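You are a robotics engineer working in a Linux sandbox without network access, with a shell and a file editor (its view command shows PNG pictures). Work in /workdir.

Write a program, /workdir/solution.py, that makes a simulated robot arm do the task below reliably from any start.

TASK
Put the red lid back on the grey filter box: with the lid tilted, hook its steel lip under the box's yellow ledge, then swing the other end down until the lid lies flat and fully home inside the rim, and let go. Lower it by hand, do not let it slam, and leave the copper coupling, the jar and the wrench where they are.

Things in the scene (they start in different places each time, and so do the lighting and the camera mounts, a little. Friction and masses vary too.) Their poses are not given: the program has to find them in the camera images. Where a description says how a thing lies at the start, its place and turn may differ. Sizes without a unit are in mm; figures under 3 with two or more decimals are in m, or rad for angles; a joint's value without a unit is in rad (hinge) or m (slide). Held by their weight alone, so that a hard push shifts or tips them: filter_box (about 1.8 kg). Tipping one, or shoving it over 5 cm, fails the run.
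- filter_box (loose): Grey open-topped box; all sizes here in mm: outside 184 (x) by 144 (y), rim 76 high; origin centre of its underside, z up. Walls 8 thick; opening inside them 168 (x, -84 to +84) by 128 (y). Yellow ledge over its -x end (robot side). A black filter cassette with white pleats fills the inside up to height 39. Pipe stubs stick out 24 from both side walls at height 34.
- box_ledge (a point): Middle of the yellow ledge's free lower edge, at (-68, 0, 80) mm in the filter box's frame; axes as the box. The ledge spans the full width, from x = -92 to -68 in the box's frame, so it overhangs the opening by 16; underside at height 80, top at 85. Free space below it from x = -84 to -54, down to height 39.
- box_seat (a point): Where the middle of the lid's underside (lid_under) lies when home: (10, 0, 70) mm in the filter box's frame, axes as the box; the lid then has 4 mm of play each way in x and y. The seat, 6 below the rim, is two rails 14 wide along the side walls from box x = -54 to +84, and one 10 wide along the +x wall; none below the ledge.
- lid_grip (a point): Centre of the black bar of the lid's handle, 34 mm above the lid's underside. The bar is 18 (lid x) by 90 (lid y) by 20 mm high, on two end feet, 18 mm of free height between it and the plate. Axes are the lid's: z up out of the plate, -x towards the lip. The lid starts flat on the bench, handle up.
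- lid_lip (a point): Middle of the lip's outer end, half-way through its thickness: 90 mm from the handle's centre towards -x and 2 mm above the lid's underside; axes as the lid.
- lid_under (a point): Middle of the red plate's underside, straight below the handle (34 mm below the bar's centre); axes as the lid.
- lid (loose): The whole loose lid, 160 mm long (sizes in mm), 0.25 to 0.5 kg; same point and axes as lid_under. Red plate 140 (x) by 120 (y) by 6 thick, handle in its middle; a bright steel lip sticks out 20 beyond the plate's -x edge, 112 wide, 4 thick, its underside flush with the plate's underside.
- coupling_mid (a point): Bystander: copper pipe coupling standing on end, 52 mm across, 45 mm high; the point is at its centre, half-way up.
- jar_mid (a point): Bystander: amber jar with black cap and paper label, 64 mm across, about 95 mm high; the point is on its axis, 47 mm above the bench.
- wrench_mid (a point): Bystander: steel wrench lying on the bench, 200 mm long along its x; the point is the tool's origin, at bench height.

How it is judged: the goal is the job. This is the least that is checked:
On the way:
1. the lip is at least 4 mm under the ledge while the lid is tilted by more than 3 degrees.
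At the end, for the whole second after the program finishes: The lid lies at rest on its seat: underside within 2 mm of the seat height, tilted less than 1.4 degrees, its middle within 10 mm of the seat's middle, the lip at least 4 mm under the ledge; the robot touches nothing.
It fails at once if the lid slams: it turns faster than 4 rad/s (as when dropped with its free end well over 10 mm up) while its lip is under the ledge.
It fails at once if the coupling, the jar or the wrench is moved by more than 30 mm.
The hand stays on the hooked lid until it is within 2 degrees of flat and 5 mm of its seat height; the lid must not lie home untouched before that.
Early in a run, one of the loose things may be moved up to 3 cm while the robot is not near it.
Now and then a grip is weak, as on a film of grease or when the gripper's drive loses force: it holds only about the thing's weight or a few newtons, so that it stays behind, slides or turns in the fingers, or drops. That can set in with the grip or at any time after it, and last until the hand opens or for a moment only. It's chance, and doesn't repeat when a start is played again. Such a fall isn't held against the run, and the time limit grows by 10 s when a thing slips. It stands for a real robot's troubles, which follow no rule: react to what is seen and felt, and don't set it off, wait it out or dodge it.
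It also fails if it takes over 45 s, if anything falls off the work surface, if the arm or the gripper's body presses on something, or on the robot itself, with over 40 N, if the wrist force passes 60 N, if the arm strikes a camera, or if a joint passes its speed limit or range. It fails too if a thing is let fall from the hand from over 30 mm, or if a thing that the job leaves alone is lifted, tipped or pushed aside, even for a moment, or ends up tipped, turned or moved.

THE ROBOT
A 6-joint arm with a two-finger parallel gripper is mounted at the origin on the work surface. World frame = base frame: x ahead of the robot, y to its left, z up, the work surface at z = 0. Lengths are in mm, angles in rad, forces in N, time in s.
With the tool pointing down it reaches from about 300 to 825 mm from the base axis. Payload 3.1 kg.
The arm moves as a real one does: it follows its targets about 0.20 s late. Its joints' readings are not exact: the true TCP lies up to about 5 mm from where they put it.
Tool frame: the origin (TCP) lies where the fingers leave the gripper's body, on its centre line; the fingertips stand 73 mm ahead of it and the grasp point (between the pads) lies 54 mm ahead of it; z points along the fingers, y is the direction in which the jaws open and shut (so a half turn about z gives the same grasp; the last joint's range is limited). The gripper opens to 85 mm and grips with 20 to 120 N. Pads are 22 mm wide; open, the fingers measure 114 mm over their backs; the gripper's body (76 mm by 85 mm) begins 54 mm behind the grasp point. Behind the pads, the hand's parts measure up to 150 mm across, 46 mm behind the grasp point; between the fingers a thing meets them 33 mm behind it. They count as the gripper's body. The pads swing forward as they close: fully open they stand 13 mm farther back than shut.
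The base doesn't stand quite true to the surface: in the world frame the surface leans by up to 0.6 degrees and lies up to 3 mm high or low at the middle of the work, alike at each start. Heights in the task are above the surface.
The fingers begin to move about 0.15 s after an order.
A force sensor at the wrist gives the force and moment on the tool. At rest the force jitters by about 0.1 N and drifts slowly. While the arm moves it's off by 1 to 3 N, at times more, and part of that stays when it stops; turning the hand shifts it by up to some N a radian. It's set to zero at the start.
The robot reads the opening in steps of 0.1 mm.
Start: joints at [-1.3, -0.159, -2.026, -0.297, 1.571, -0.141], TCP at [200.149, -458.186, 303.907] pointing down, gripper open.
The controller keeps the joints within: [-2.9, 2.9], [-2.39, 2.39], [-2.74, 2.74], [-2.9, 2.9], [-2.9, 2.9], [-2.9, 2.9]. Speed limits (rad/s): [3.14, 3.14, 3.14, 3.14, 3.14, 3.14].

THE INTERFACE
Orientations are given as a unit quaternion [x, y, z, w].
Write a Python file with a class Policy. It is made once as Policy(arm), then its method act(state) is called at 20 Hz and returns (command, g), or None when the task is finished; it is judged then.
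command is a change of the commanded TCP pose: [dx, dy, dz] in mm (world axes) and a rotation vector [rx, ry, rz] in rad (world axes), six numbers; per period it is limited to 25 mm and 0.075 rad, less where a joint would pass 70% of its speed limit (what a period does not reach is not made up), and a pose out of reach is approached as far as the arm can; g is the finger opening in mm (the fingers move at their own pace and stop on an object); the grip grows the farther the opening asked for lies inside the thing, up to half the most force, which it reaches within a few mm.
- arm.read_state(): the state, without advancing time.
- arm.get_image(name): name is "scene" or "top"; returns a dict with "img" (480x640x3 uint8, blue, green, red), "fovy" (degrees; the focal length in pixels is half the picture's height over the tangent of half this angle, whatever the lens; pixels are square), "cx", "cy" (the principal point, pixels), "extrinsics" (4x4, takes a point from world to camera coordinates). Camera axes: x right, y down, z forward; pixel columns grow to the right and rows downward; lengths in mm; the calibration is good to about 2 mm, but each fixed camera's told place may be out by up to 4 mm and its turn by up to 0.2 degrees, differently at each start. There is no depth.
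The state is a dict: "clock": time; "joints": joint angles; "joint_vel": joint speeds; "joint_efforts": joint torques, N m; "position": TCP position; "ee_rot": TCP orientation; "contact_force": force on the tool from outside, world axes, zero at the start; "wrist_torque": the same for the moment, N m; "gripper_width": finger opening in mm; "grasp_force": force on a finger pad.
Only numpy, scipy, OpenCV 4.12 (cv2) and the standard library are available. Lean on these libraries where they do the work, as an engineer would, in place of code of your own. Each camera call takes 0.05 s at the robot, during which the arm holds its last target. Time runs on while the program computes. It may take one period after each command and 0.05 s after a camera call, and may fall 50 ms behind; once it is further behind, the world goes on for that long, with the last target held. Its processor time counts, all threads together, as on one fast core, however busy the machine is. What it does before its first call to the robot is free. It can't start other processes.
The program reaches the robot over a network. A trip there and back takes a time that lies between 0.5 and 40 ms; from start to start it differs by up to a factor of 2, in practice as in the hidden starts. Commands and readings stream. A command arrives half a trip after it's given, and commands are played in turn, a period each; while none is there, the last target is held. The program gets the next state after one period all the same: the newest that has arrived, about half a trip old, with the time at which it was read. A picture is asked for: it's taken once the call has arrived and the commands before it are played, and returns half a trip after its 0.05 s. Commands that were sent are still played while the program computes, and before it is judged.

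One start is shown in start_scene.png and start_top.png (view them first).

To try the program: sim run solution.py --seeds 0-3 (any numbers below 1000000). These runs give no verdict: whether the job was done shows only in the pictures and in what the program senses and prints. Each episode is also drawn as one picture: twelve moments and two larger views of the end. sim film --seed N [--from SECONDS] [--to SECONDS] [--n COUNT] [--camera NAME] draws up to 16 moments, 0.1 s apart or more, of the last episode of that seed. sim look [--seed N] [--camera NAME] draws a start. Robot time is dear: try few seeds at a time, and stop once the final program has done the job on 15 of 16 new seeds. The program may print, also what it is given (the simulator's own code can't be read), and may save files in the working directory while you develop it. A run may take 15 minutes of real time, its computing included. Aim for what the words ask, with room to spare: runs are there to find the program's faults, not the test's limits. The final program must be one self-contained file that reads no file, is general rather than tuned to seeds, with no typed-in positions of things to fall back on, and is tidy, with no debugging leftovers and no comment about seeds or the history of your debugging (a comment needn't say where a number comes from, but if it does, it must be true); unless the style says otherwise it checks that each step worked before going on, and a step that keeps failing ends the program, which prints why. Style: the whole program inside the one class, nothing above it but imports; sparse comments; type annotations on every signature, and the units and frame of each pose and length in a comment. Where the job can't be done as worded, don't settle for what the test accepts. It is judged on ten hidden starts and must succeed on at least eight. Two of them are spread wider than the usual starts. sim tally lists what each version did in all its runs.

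View /workdir/start_scene.png

View /workdir/start_top.png

```bash
cd /workdir; ls -la; sim --help; sim run --help; sim look --help; sim film --help; nproc; python3 -V
```

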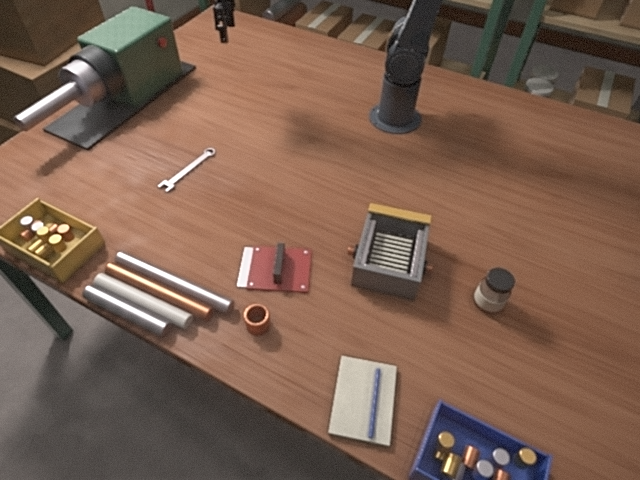

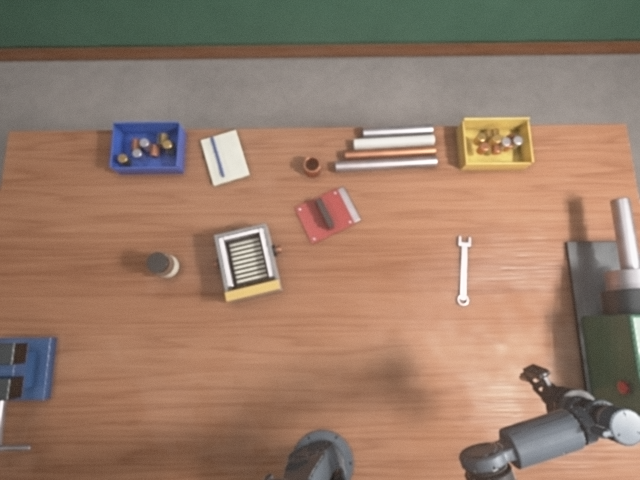

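```text
total 856
drwxr-xr-x  3 agent agent   4096 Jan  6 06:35 .
drwxr-xr-x 23 root  root    4096 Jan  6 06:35 ..
drwxr-xr-x  2 agent agent   4096 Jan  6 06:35 pics
-rw-r--r--  1 agent agent 475076 Jan  1  1970 start_scene.png
-rw-r--r--  1 agent agent 387097 Jan  1  1970 start_top.png
usage: sim [-h] {run,look,film,tally} ...

positional arguments:
  {run,look,film,tally}

options:
  -h, --help            show this help message and exit
usage: sim run [-h] [--seeds SEEDS] [--film] program

positional arguments:
  program

options:
  -h, --help     show this help message and exit
  --seeds SEEDS
  --film
usage: sim look [-h] [--seed SEED] [--camera CAMERA]

options:
  -h, --help       show this help message and exit
  --seed SEED
  --camera CAMERA
usage: sim film [-h] [--seed SEED] [--from START] [--to STOP] [--n N]
                [--camera CAMERA]

options:
  -h, --help       show this help message and exit
  --seed SEED
  --from START
  --to STOP
  --n N
  --camera CAMERA
4
Python 3.13.15
```

```bash
cd /workdir; mkdir -p data; cat > grab.py <<'E'
import numpy as np, pickle, time, os
class Policy:
    def __init__(s, arm):
        s.arm=arm
    def act(s, st):
        d={'st':st}
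        for n in ('scene','top'):
            d[n]=[s.arm.get_image(n) for _ in range(3)]
        k=len(os.listdir('data'))
        pickle.dump(d,open(f'data/g{k}_{os.getpid()}.pkl','wb'))
        print(st)
        for n in ('scene','top'):
            print({k:v for k,v in d[n][0].items() if k!='img'})
        return None
E
sim run grab.py --seeds 0-1; ls data pics; sim look --seed 5; sim tally
```

```text
seed 0: ran (1.72 s)
  peaks (forces smoothed over 0.04 s; joint_speed as a share of its limit): {'wrist_N': 0.05, 'joint_speed': 0.0}
  printed:
    {'clock': 0.0, 'joints': array([-1.30133115, -0.15849779, -2.03288478, -0.28928317,  1.57285632,
           -0.14101858]), 'joint_vel': array([ 2.02500579e-03, -1.25717281e-03, -1.19630195e-03, -2.15276708e-04,
           -2.13146258e-04,  3.43866170e-05]), 'joint_efforts': array([ 9.88808800e-02, -2.33546061e+01,  1.82617640e+01, -4.46161368e+00,
            1.62239701e-04,  1.48841269e-02]), 'position': array([ 199.05953174, -455.48262132,  298.64823744]), 'ee_rot': array([ 0.83635111, -0.5481465 , -0.00469258, -0.00549688]), 'contact_force': array([0., 0., 0.]), 'wrist_torque': array([-5.74161962e-05, -8.07864224e-04,  4.88685471e-04]), 'grasp_force': 0.0, 'gripper_width': 85.40999999999998}
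    {'fovy': 54.852655606716816, 'cx': 314.0405167477576, 'cy': 230.75339437950652, 'extrinsics': array([[-5.29705565e-01,  8.48088869e-01,  1.25413584e-02,
             3.01227408e+02],
           [ 6.56315424e-01,  4.19202842e-01, -6.27310961e-01,
            -3.44018750e+02],
           [-5.37272816e-01, -3.24059020e-01, -7.78667883e-01,
             1.42604451e+03],
           [ 0.00000000e+00,  0.00000000e+00,  0.00000000e+00,
             1.00000000e+00]])}
    {'fovy': 59.31259273762866, 'cx': 316.47781139858574, 'cy': 238.4906653927855, 'extrinsics': array([[-2.29953065e-02, -9.99722304e-01, -5.15084016e-03,
             6.59262701e+00],
           [-9.76231939e-01,  2.35650114e-02, -2.15443475e-01,
             5.99131191e+02],
           [ 2.15505027e-01,  7.42259374e-05, -9.76502728e-01,
             1.08809870e+03],
           [ 0.00000000e+00,  0.00000000e+00,  0.00000000e+00,
             1.00000000e+00]])}
seed 1: ran (1.77 s)
  peaks (forces smoothed over 0.04 s; joint_speed as a share of its limit): {'wrist_N': 0.05, 'joint_speed': 0.0}
  printed:
    {'clock': 0.0, 'joints': array([-1.30132244, -0.1584898 , -2.03289694, -0.28929184,  1.57285878,
           -0.14099553]), 'joint_vel': array([ 1.50224701e-03, -8.88664328e-04, -1.08480652e-03,  6.78817795e-05,
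            1.24152825e-03,  6.93988150e-04]), 'joint_efforts': array([  0.10696787, -23.4035081 ,  18.28022131,  -4.45607547,
             0.04137175,   0.03469504]), 'position': array([ 199.06352137, -455.47948399,  298.6394628 ]), 'ee_rot': array([ 0.83634714, -0.54815249, -0.00469616, -0.00550152]), 'contact_force': array([0., 0., 0.]), 'wrist_torque': array([0.00936361, 0.00624204, 0.00352831]), 'grasp_force': 0.0, 'gripper_width': 85.40999999999998}
    {'fovy': 54.852655606716816, 'cx': 314.0405167477576, 'cy': 230.75339437950652, 'extrinsics': array([[-4.92508201e-01,  8.70240025e-01,  1.08613992e-02,
             2.74536945e+02],
           [ 6.68706234e-01,  3.86379620e-01, -6.35250157e-01,
            -3.53993585e+02],
           [-5.57016736e-01, -3.05602827e-01, -7.72230062e-01,
             1.40333045e+03],
           [ 0.00000000e+00,  0.00000000e+00,  0.00000000e+00,
             1.00000000e+00]])}
    {'fovy': 59.31259273762866, 'cx': 316.47781139858574, 'cy': 238.4906653927855, 'extrinsics': array([[-3.92844530e-02, -9.99175037e-01, -1.02945037e-02,
             2.74761163e+01],
           [-9.74269529e-01,  4.05894332e-02, -2.21701113e-01,
             5.95495874e+02],
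           [ 2.21936066e-01,  1.32021435e-03, -9.75060326e-01,
             1.11047727e+03],
           [ 0.00000000e+00,  0.00000000e+00,  0.00000000e+00,
             1.00000000e+00]])}
2 run
data:
g0_861.pkl
g1_863.pkl

pics:
picture: /workdir/pics/look_1.png
version 1, grab.py: 2 runs, on seeds 0-1; peak wrist force 0 N, highest fall 0 mm, largest shift of a thing to be left alone 0 mm
The program as it stands hasn't run.
```

```bash
cd /workdir; for s in 2 3 4 6 7 8; do sim look --seed $s; done; sim look --seed 2 --camera top; ls pics; python3 -c "
import cv2,glob
for f in sorted(glob.glob('pics/*')): print(f,cv2.imread(f).shape)"
```

View /workdir/pics/look_1.png

```text
picture: /workdir/pics/look_2.png
picture: /workdir/pics/look_3.png
picture: /workdir/pics/look_4.png
picture: /workdir/pics/look_5.png
picture: /workdir/pics/look_6.png
picture: /workdir/pics/look_7.png
picture: /workdir/pics/look_8.png
look_1.png
look_2.png
look_3.png
look_4.png
look_5.png
look_6.png
look_7.png
look_8.png
pics/look_1.png (480, 640, 3)
pics/look_2.png (480, 640, 3)
pics/look_3.png (480, 640, 3)
pics/look_4.png (480, 640, 3)
pics/look_5.png (480, 640, 3)
pics/look_6.png (480, 640, 3)
pics/look_7.png (480, 640, 3)
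pics/look_8.png (480, 640, 3)
```

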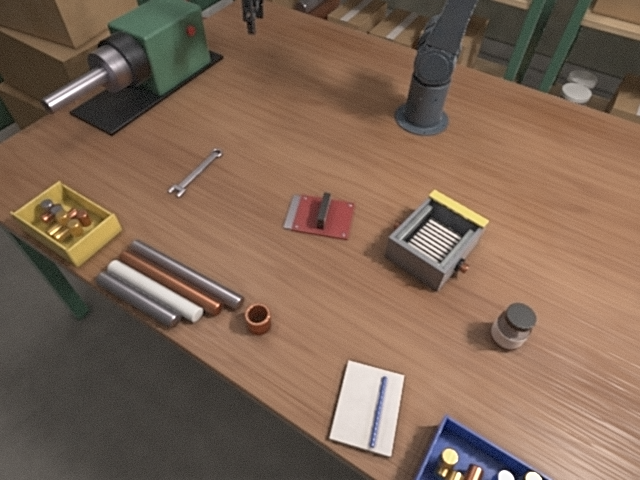

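```bash
cd /workdir; for s in 3 4 5 6 7 8 9 10 11 12 13; do sim look --seed $s --camera top >/dev/null; done; python3 -c "
import cv2,numpy as np
im=[cv2.imread(f'pics/look_{i}.png')[90:400,100:540] for i in range(8,20)]
cv2.imwrite('m.png',np.vstack([np.hstack(im[i:i+4]) for i in (0,4,8)]))
import pickle,glob
o=[]
for f in sorted(glob.glob('data/*')):
    d=pickle.load(open(f,'rb'))
    cv2.imwrite(f[:-4]+'.png',np.hstack([d['scene'][0]['img'],d['top'][0]['img']]))
    print(np.std(d['top'][0]['img'].astype(float)-d['top'][1]['img'])/1.41,np.std(d['scene'][0]['img'].astype(float)-d['scene'][1]['img'])/1.41)
a=cv2.imread('start_scene.png')[180:340,220:460];b=cv2.imread('start_top.png')[160:320,170:410]
cv2.imwrite('z.png',cv2.resize(np.vstack([a,b]),None,fx=5,fy=5,interpolation=cv2.INTER_CUBIC))
"
```

View /workdir/m.png

View /workdir/z.png

```text
1.8401480389292924 3.2327317746935664
1.7904013680746684 3.3452457772518867
```

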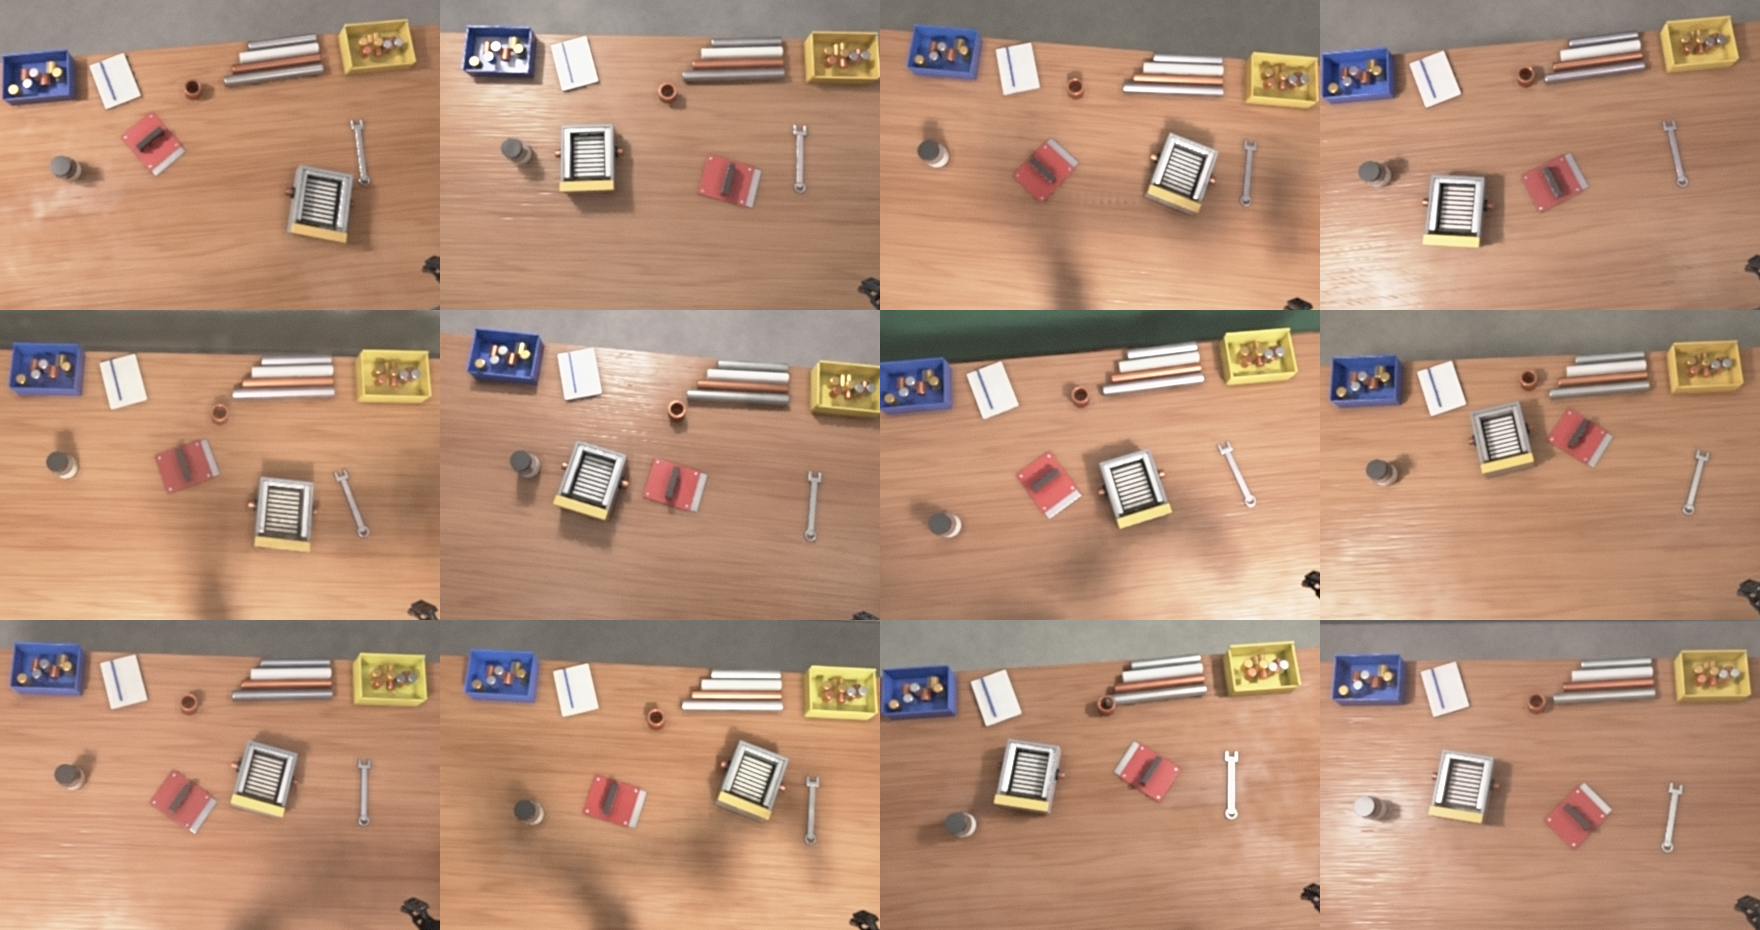

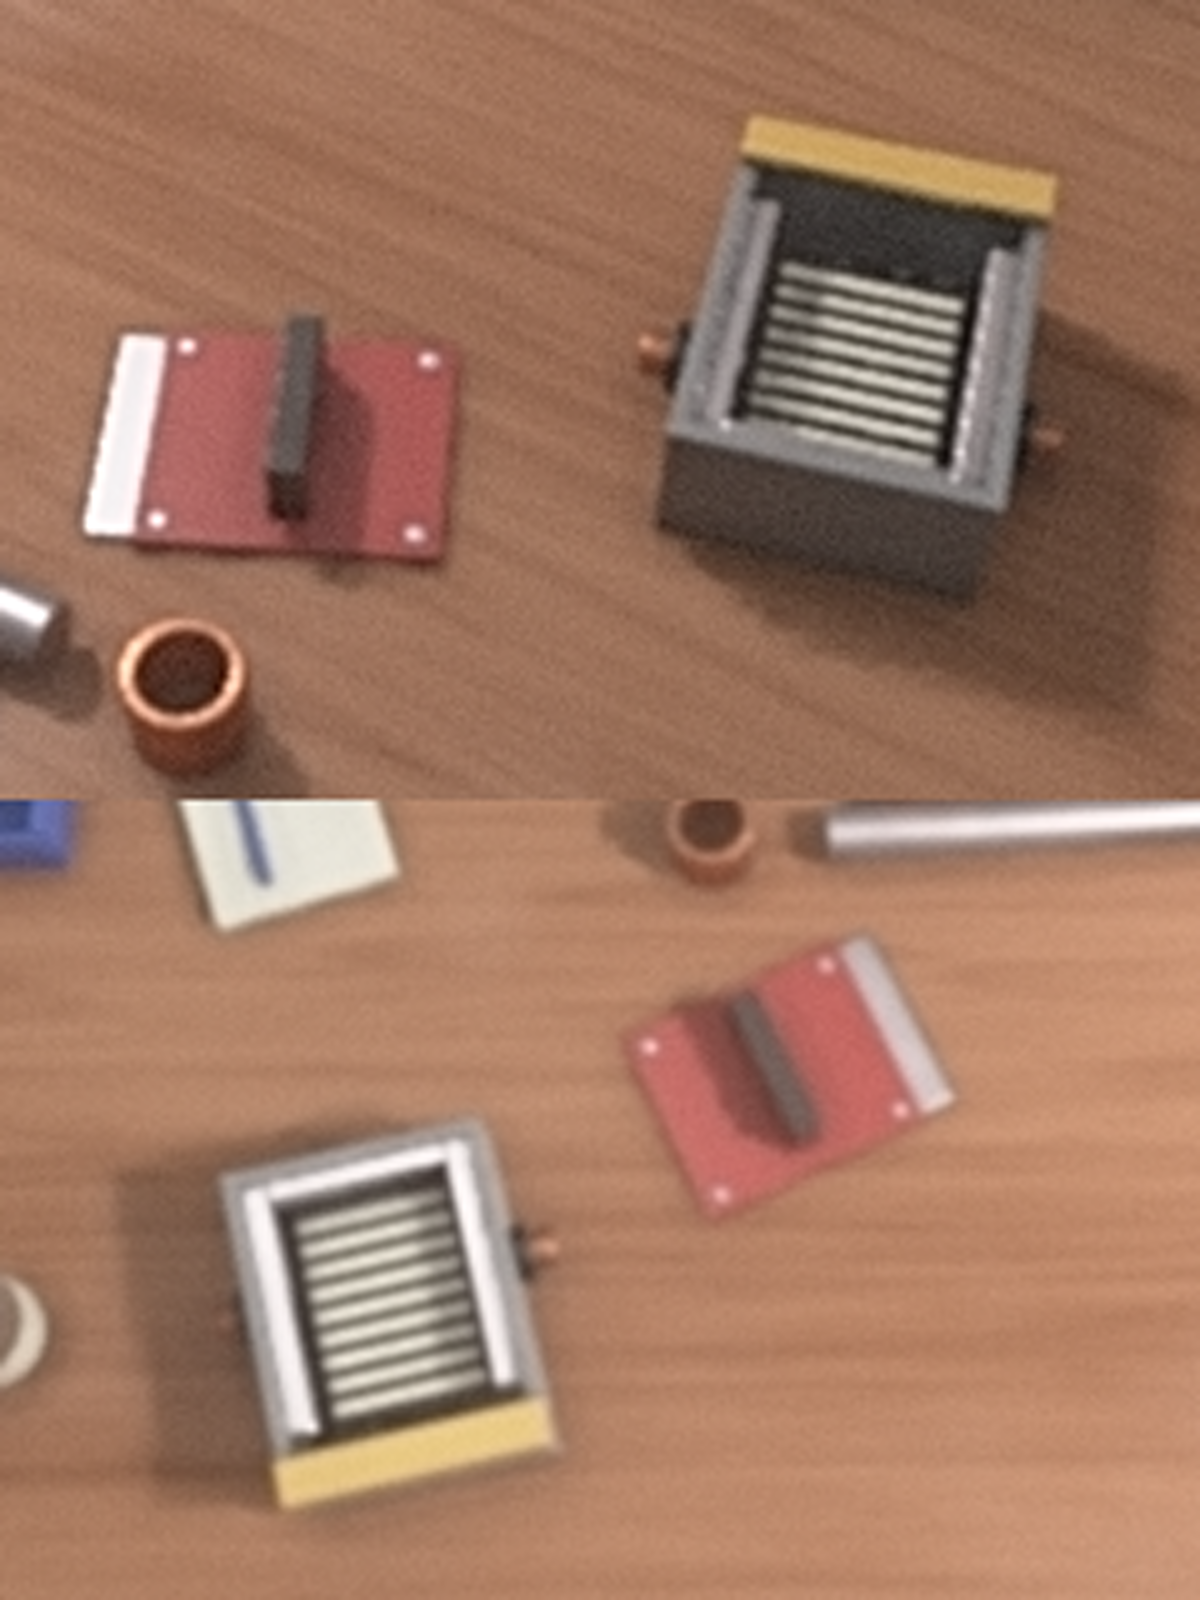

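```bash
cd /workdir; cat > dist.py <<'E'
import cv2,numpy as np,pickle,glob
from scipy.ndimage import map_coordinates as mc
for f in sorted(glob.glob('data/g*.pkl')):
    d=pickle.load(open(f,'rb'))
    im=np.mean([x['img'] for x in d['top']],0).astype(np.float32)
    g=cv2.GaussianBlur(im[...,2]-im[...,1],(0,0),1)
    xs=np.arange(5,635,10);ys=[]
    for x in xs:
        c=np.gradient(g[:100,x-3:x+4].mean(1));k=c.argmax();k=min(max(k,1),98)
        ys.append(k+0.5*(c[k-1]-c[k+1])/(c[k-1]-2*c[k]+c[k+1]))
    ys=np.array(ys);p=np.polyfit((xs-316)/421.5,ys,2);print(p,np.std(np.polyval(p,(xs-316)/421.5)-ys))
    print('k1',p[0]/(p[2]-238.5))
E
python3 dist.py; python3 -c "
import cv2,numpy as np,glob
cv2.imwrite('m.png',np.vstack([cv2.imread(f) for f in sorted(glob.glob('data/g*.png'))]))"
```

View /workdir/m.png

```text
[ 0.20639756 -7.90005377 11.6533467 ] 0.139275002291296
k1 -0.0009098549750510281
[-25.00447415  32.67006918  51.57940013] 25.279036105676912
k1 0.13377056442225482
```

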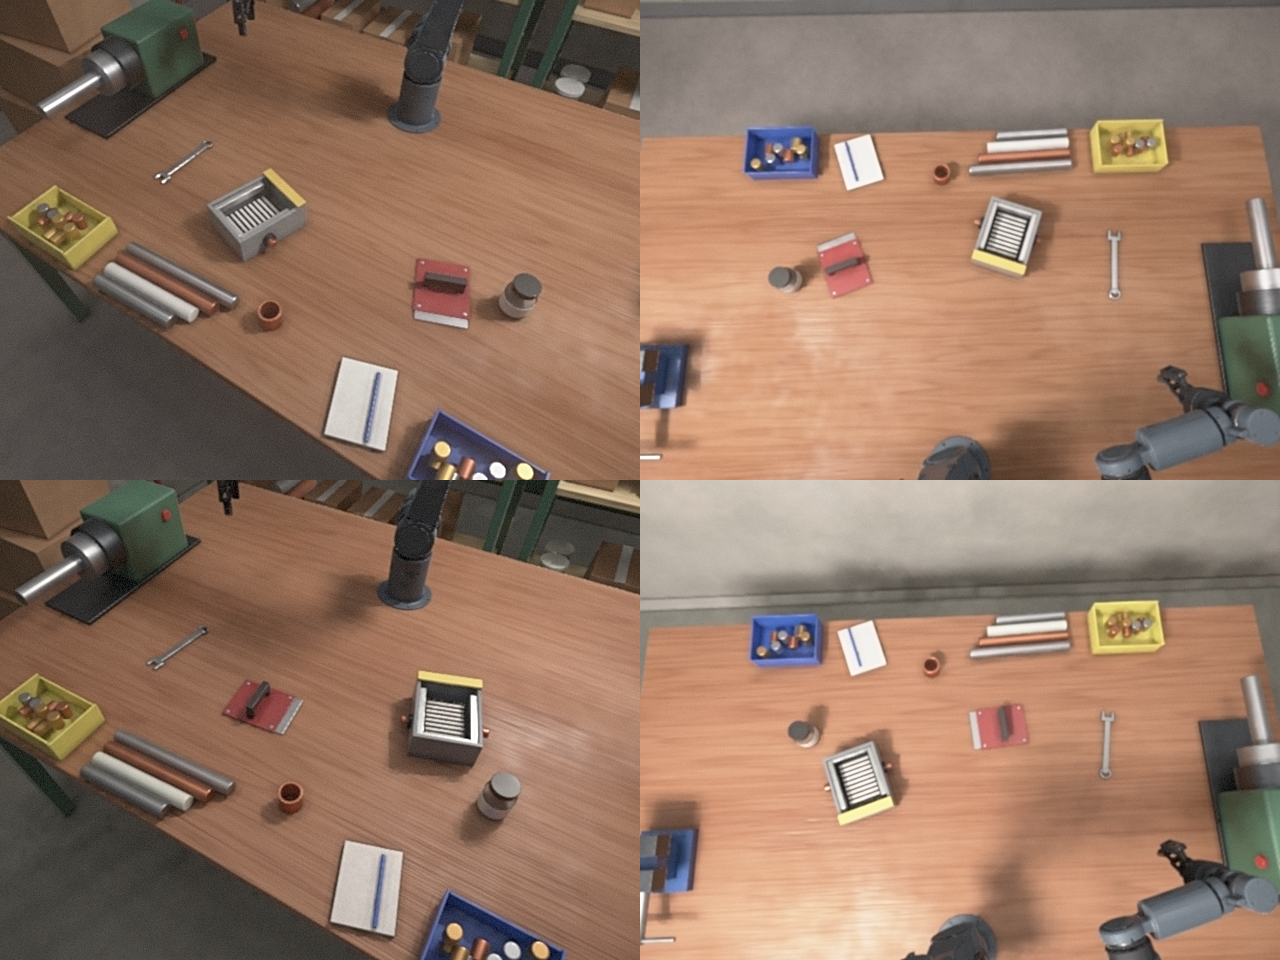

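```bash
cd /workdir; for s in $(seq 20 39); do sim look --seed $s --camera top >/dev/null; sim look --seed $s >/dev/null; done; cat > seg.py <<'E'
import cv2,numpy as np,glob
out=[]
for i in range(1,60):
    im=cv2.imread(f'pics/look_{i}.png')
    h,s,v=cv2.split(cv2.cvtColor(cv2.GaussianBlur(im.astype(np.float32)/255,(0,0),1),cv2.COLOR_BGR2HSV))
    h=(h+180)%360-180
    wood=np.median(h[160:340,160:480])
    r=(h>-25)&(h<wood-12)&(s>0.25); y=(h>wood+14)&(h<75)&(s>0.25)
    o=im//2;o[r]=(0,0,255);o[y]=(0,255,255)
    n,l,st,_=cv2.connectedComponentsWithStats(r.astype(np.uint8));k=1+st[1:,4].argmax()
    n,l2,st2,_=cv2.connectedComponentsWithStats(y.astype(np.uint8))
    print(i,round(wood),'red',np.sort(st[1:,4])[::-1][:2],np.median(h[l==k]).round(),np.median(s[l==k]).round(2),[(st2[j,4].item(),round(np.median(h[l2==j])),round(float(np.median(s[l2==j])),2)) for j in range(1,n) if st2[j,4]>200])
    out.append(cv2.resize(o,None,fx=.45,fy=.45,interpolation=cv2.INTER_AREA))
out=out[-42:]
cv2.imwrite('m.png',np.vstack([np.hstack(out[i:i+6]) for i in range(0,42,6)]))
E
python3 seg.py
```

View /workdir/m.png

```text
1 23 red [1920   43] 2.0 0.5 [(3639, 41, 0.55), (763, 46, 0.43)]
2 25 red [2949   92] 2.0 0.54 [(3041, 42, 0.54)]
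3 24 red [1820  115] 2.0 0.57 [(2761, 40, 0.56), (411, 40, 0.49)]
4 22 red [215 115] 8.0 0.27 [(212, 37, 0.45), (3080, 39, 0.56)]
5 25 red [2249   54] 5.0 0.39 [(3368, 42, 0.57)]
6 23 red [2322   56] 3.0 0.57 [(4199, 43, 0.53), (554, 39, 0.47)]
7 22 red [2273  143] 4.0 0.45 [(1841, 44, 0.28), (469, 40, 0.32), (4079, 43, 0.54)]
8 23 red [1789   87] 2.0 0.49 [(2309, 40, 0.52)]
9 24 red [1915   93] 2.0 0.49 [(2023, 39, 0.52), (569, 43, 0.39)]
10 23 red [1885   92] 2.0 0.52 [(2807, 42, 0.51), (534, 40, 0.39)]
11 22 red [1855   80] 1.0 0.47 [(2867, 41, 0.52), (770, 49, 0.31)]
12 24 red [1819  106] 5.0 0.48 [(2968, 43, 0.51), (336, 40, 0.43)]
13 23 red [1940  123] 2.0 0.48 [(3222, 43, 0.51), (694, 44, 0.39)]
14 22 red [1890  100] 2.0 0.5 [(3354, 48, 0.47), (742, 46, 0.38), (2812, 48, 0.29)]
15 23 red [1720   71] 3.0 0.52 [(2232, 39, 0.53), (555, 43, 0.42)]
16 22 red [1809   75] 4.0 0.47 [(3428, 50, 0.5), (680, 47, 0.38)]
17 25 red [1867  118] 3.0 0.53 [(3225, 51, 0.47), (645, 44, 0.4), (271, 50, 0.27)]
18 23 red [1845   72] 2.0 0.47 [(3007, 47, 0.48), (690, 45, 0.39)]
19 22 red [1942   82] 3.0 0.48 [(2925, 41, 0.5), (525, 43, 0.33)]
20 20 red [1884   87] 1.0 0.48 [(2962, 42, 0.47), (738, 46, 0.38), (2114, 46, 0.27)]
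21 21 red [894 226] 3.0 0.34 [(416, 38, 0.27), (2136, 49, 0.28), (3698, 40, 0.57), (751, 42, 0.43)]
22 23 red [1770   81] 5.0 0.43 [(2298, 38, 0.52), (545, 41, 0.42)]
23 22 red [2686   74] 2.0 0.54 [(3081, 39, 0.57)]
24 20 red [1967   97] 1.0 0.51 [(3215, 40, 0.53), (650, 42, 0.37)]
25 22 red [1763  102] 4.0 0.54 [(562, 37, 0.29), (263, 37, 0.27), (3687, 43, 0.53), (596, 38, 0.46)]
26 23 red [1885   89] 2.0 0.45 [(2582, 41, 0.5), (655, 44, 0.38)]
27 24 red [2361  120] 3.0 0.54 [(534, 42, 0.46), (2808, 41, 0.54)]
28 23 red [1911  100] 4.0 0.52 [(2737, 42, 0.51), (595, 43, 0.39)]
29 25 red [2057   86] 2.0 0.56 [(204, 52, 0.35), (237, 52, 0.35), (3651, 44, 0.53), (532, 41, 0.46)]
30 23 red [1840   89] 3.0 0.43 [(1387, 40, 0.34), (579, 44, 0.37)]
31 24 red [2259   84] 2.0 0.51 [(2019, 72, 0.27), (1527, 39, 0.53)]
32 24 red [1898  100] 3.0 0.47 [(3265, 51, 0.48), (424, 42, 0.38)]
33 24 red [409 259] 6.0 0.27 [(4138, 48, 0.53)]
34 22 red [1864   97] 2.0 0.48 [(2941, 45, 0.52), (574, 42, 0.41)]
35 23 red [1678  132] 2.0 0.53 [(4000, 46, 0.54), (360, 38, 0.48)]
36 24 red [1749  115] 2.0 0.44 [(319, 39, 0.36), (204, 42, 0.33), (658, 42, 0.41)]
37 24 red [2367   52] 4.0 0.51 [(240, 58, 0.26), (288, 38, 0.48), (519, 38, 0.55), (315, 38, 0.47)]
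38 24 red [1825  123] 3.0 0.44 [(3137, 45, 0.52), (323, 40, 0.45)]
39 24 red [2693  118] 2.0 0.53 [(3713, 45, 0.53)]
40 22 red [1870   82] 3.0 0.44 [(3160, 48, 0.49), (667, 43, 0.38), (287, 52, 0.25)]
41 22 red [2441   74] 2.0 0.51 [(338, 53, 0.27), (412, 39, 0.44), (4472, 44, 0.54)]
42 22 red [1749  101] 2.0 0.51 [(2772, 41, 0.49), (748, 50, 0.34)]
43 22 red [1700   97] 5.0 0.46 [(2867, 38, 0.55), (830, 43, 0.35)]
44 23 red [2026   99] 2.0 0.52 [(3116, 43, 0.52), (594, 43, 0.35)]
45 22 red [1629   67] 2.0 0.56 [(3780, 43, 0.55), (675, 39, 0.46), (210, 53, 0.3)]
46 23 red [1967  106] 3.0 0.47 [(3393, 46, 0.51), (769, 49, 0.35), (488, 66, 0.27)]
47 24 red [1489   84] 5.0 0.56 [(257, 56, 0.26), (3635, 45, 0.53), (637, 44, 0.41)]
48 23 red [1879   92] 5.0 0.47 [(2137, 39, 0.4), (627, 43, 0.41), (2043, 44, 0.27)]
49 22 red [2106   61] 4.0 0.53 [(2630, 44, 0.29), (424, 38, 0.47), (2465, 39, 0.53)]
50 23 red [1892  113] 5.0 0.45 [(3080, 43, 0.5), (441, 39, 0.42)]
51 21 red [1497   62] 3.0 0.39 [(3702, 40, 0.57)]
52 22 red [1998  100] 3.0 0.5 [(2964, 44, 0.5), (523, 42, 0.39)]
53 24 red [2496  160] 2.0 0.58 [(416, 39, 0.48), (3985, 45, 0.55)]
54 26 red [2035   91] 2.0 0.48 [(3166, 50, 0.49), (544, 45, 0.41)]
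55 26 red [1417  115] 6.0 0.52 [(3922, 48, 0.52)]
56 21 red [1777   77] 3.0 0.48 [(2653, 42, 0.45), (554, 40, 0.41), (2201, 48, 0.27)]
57 22 red [2372   65] 2.0 0.5 [(2104, 55, 0.28), (395, 37, 0.45), (4109, 43, 0.57)]
58 22 red [1639   96] 3.0 0.43 [(2129, 37, 0.46), (1926, 53, 0.27), (476, 38, 0.44)]
59 22 red [2053  162] 4.0 0.54 [(1588, 58, 0.27), (2117, 38, 0.55)]
```

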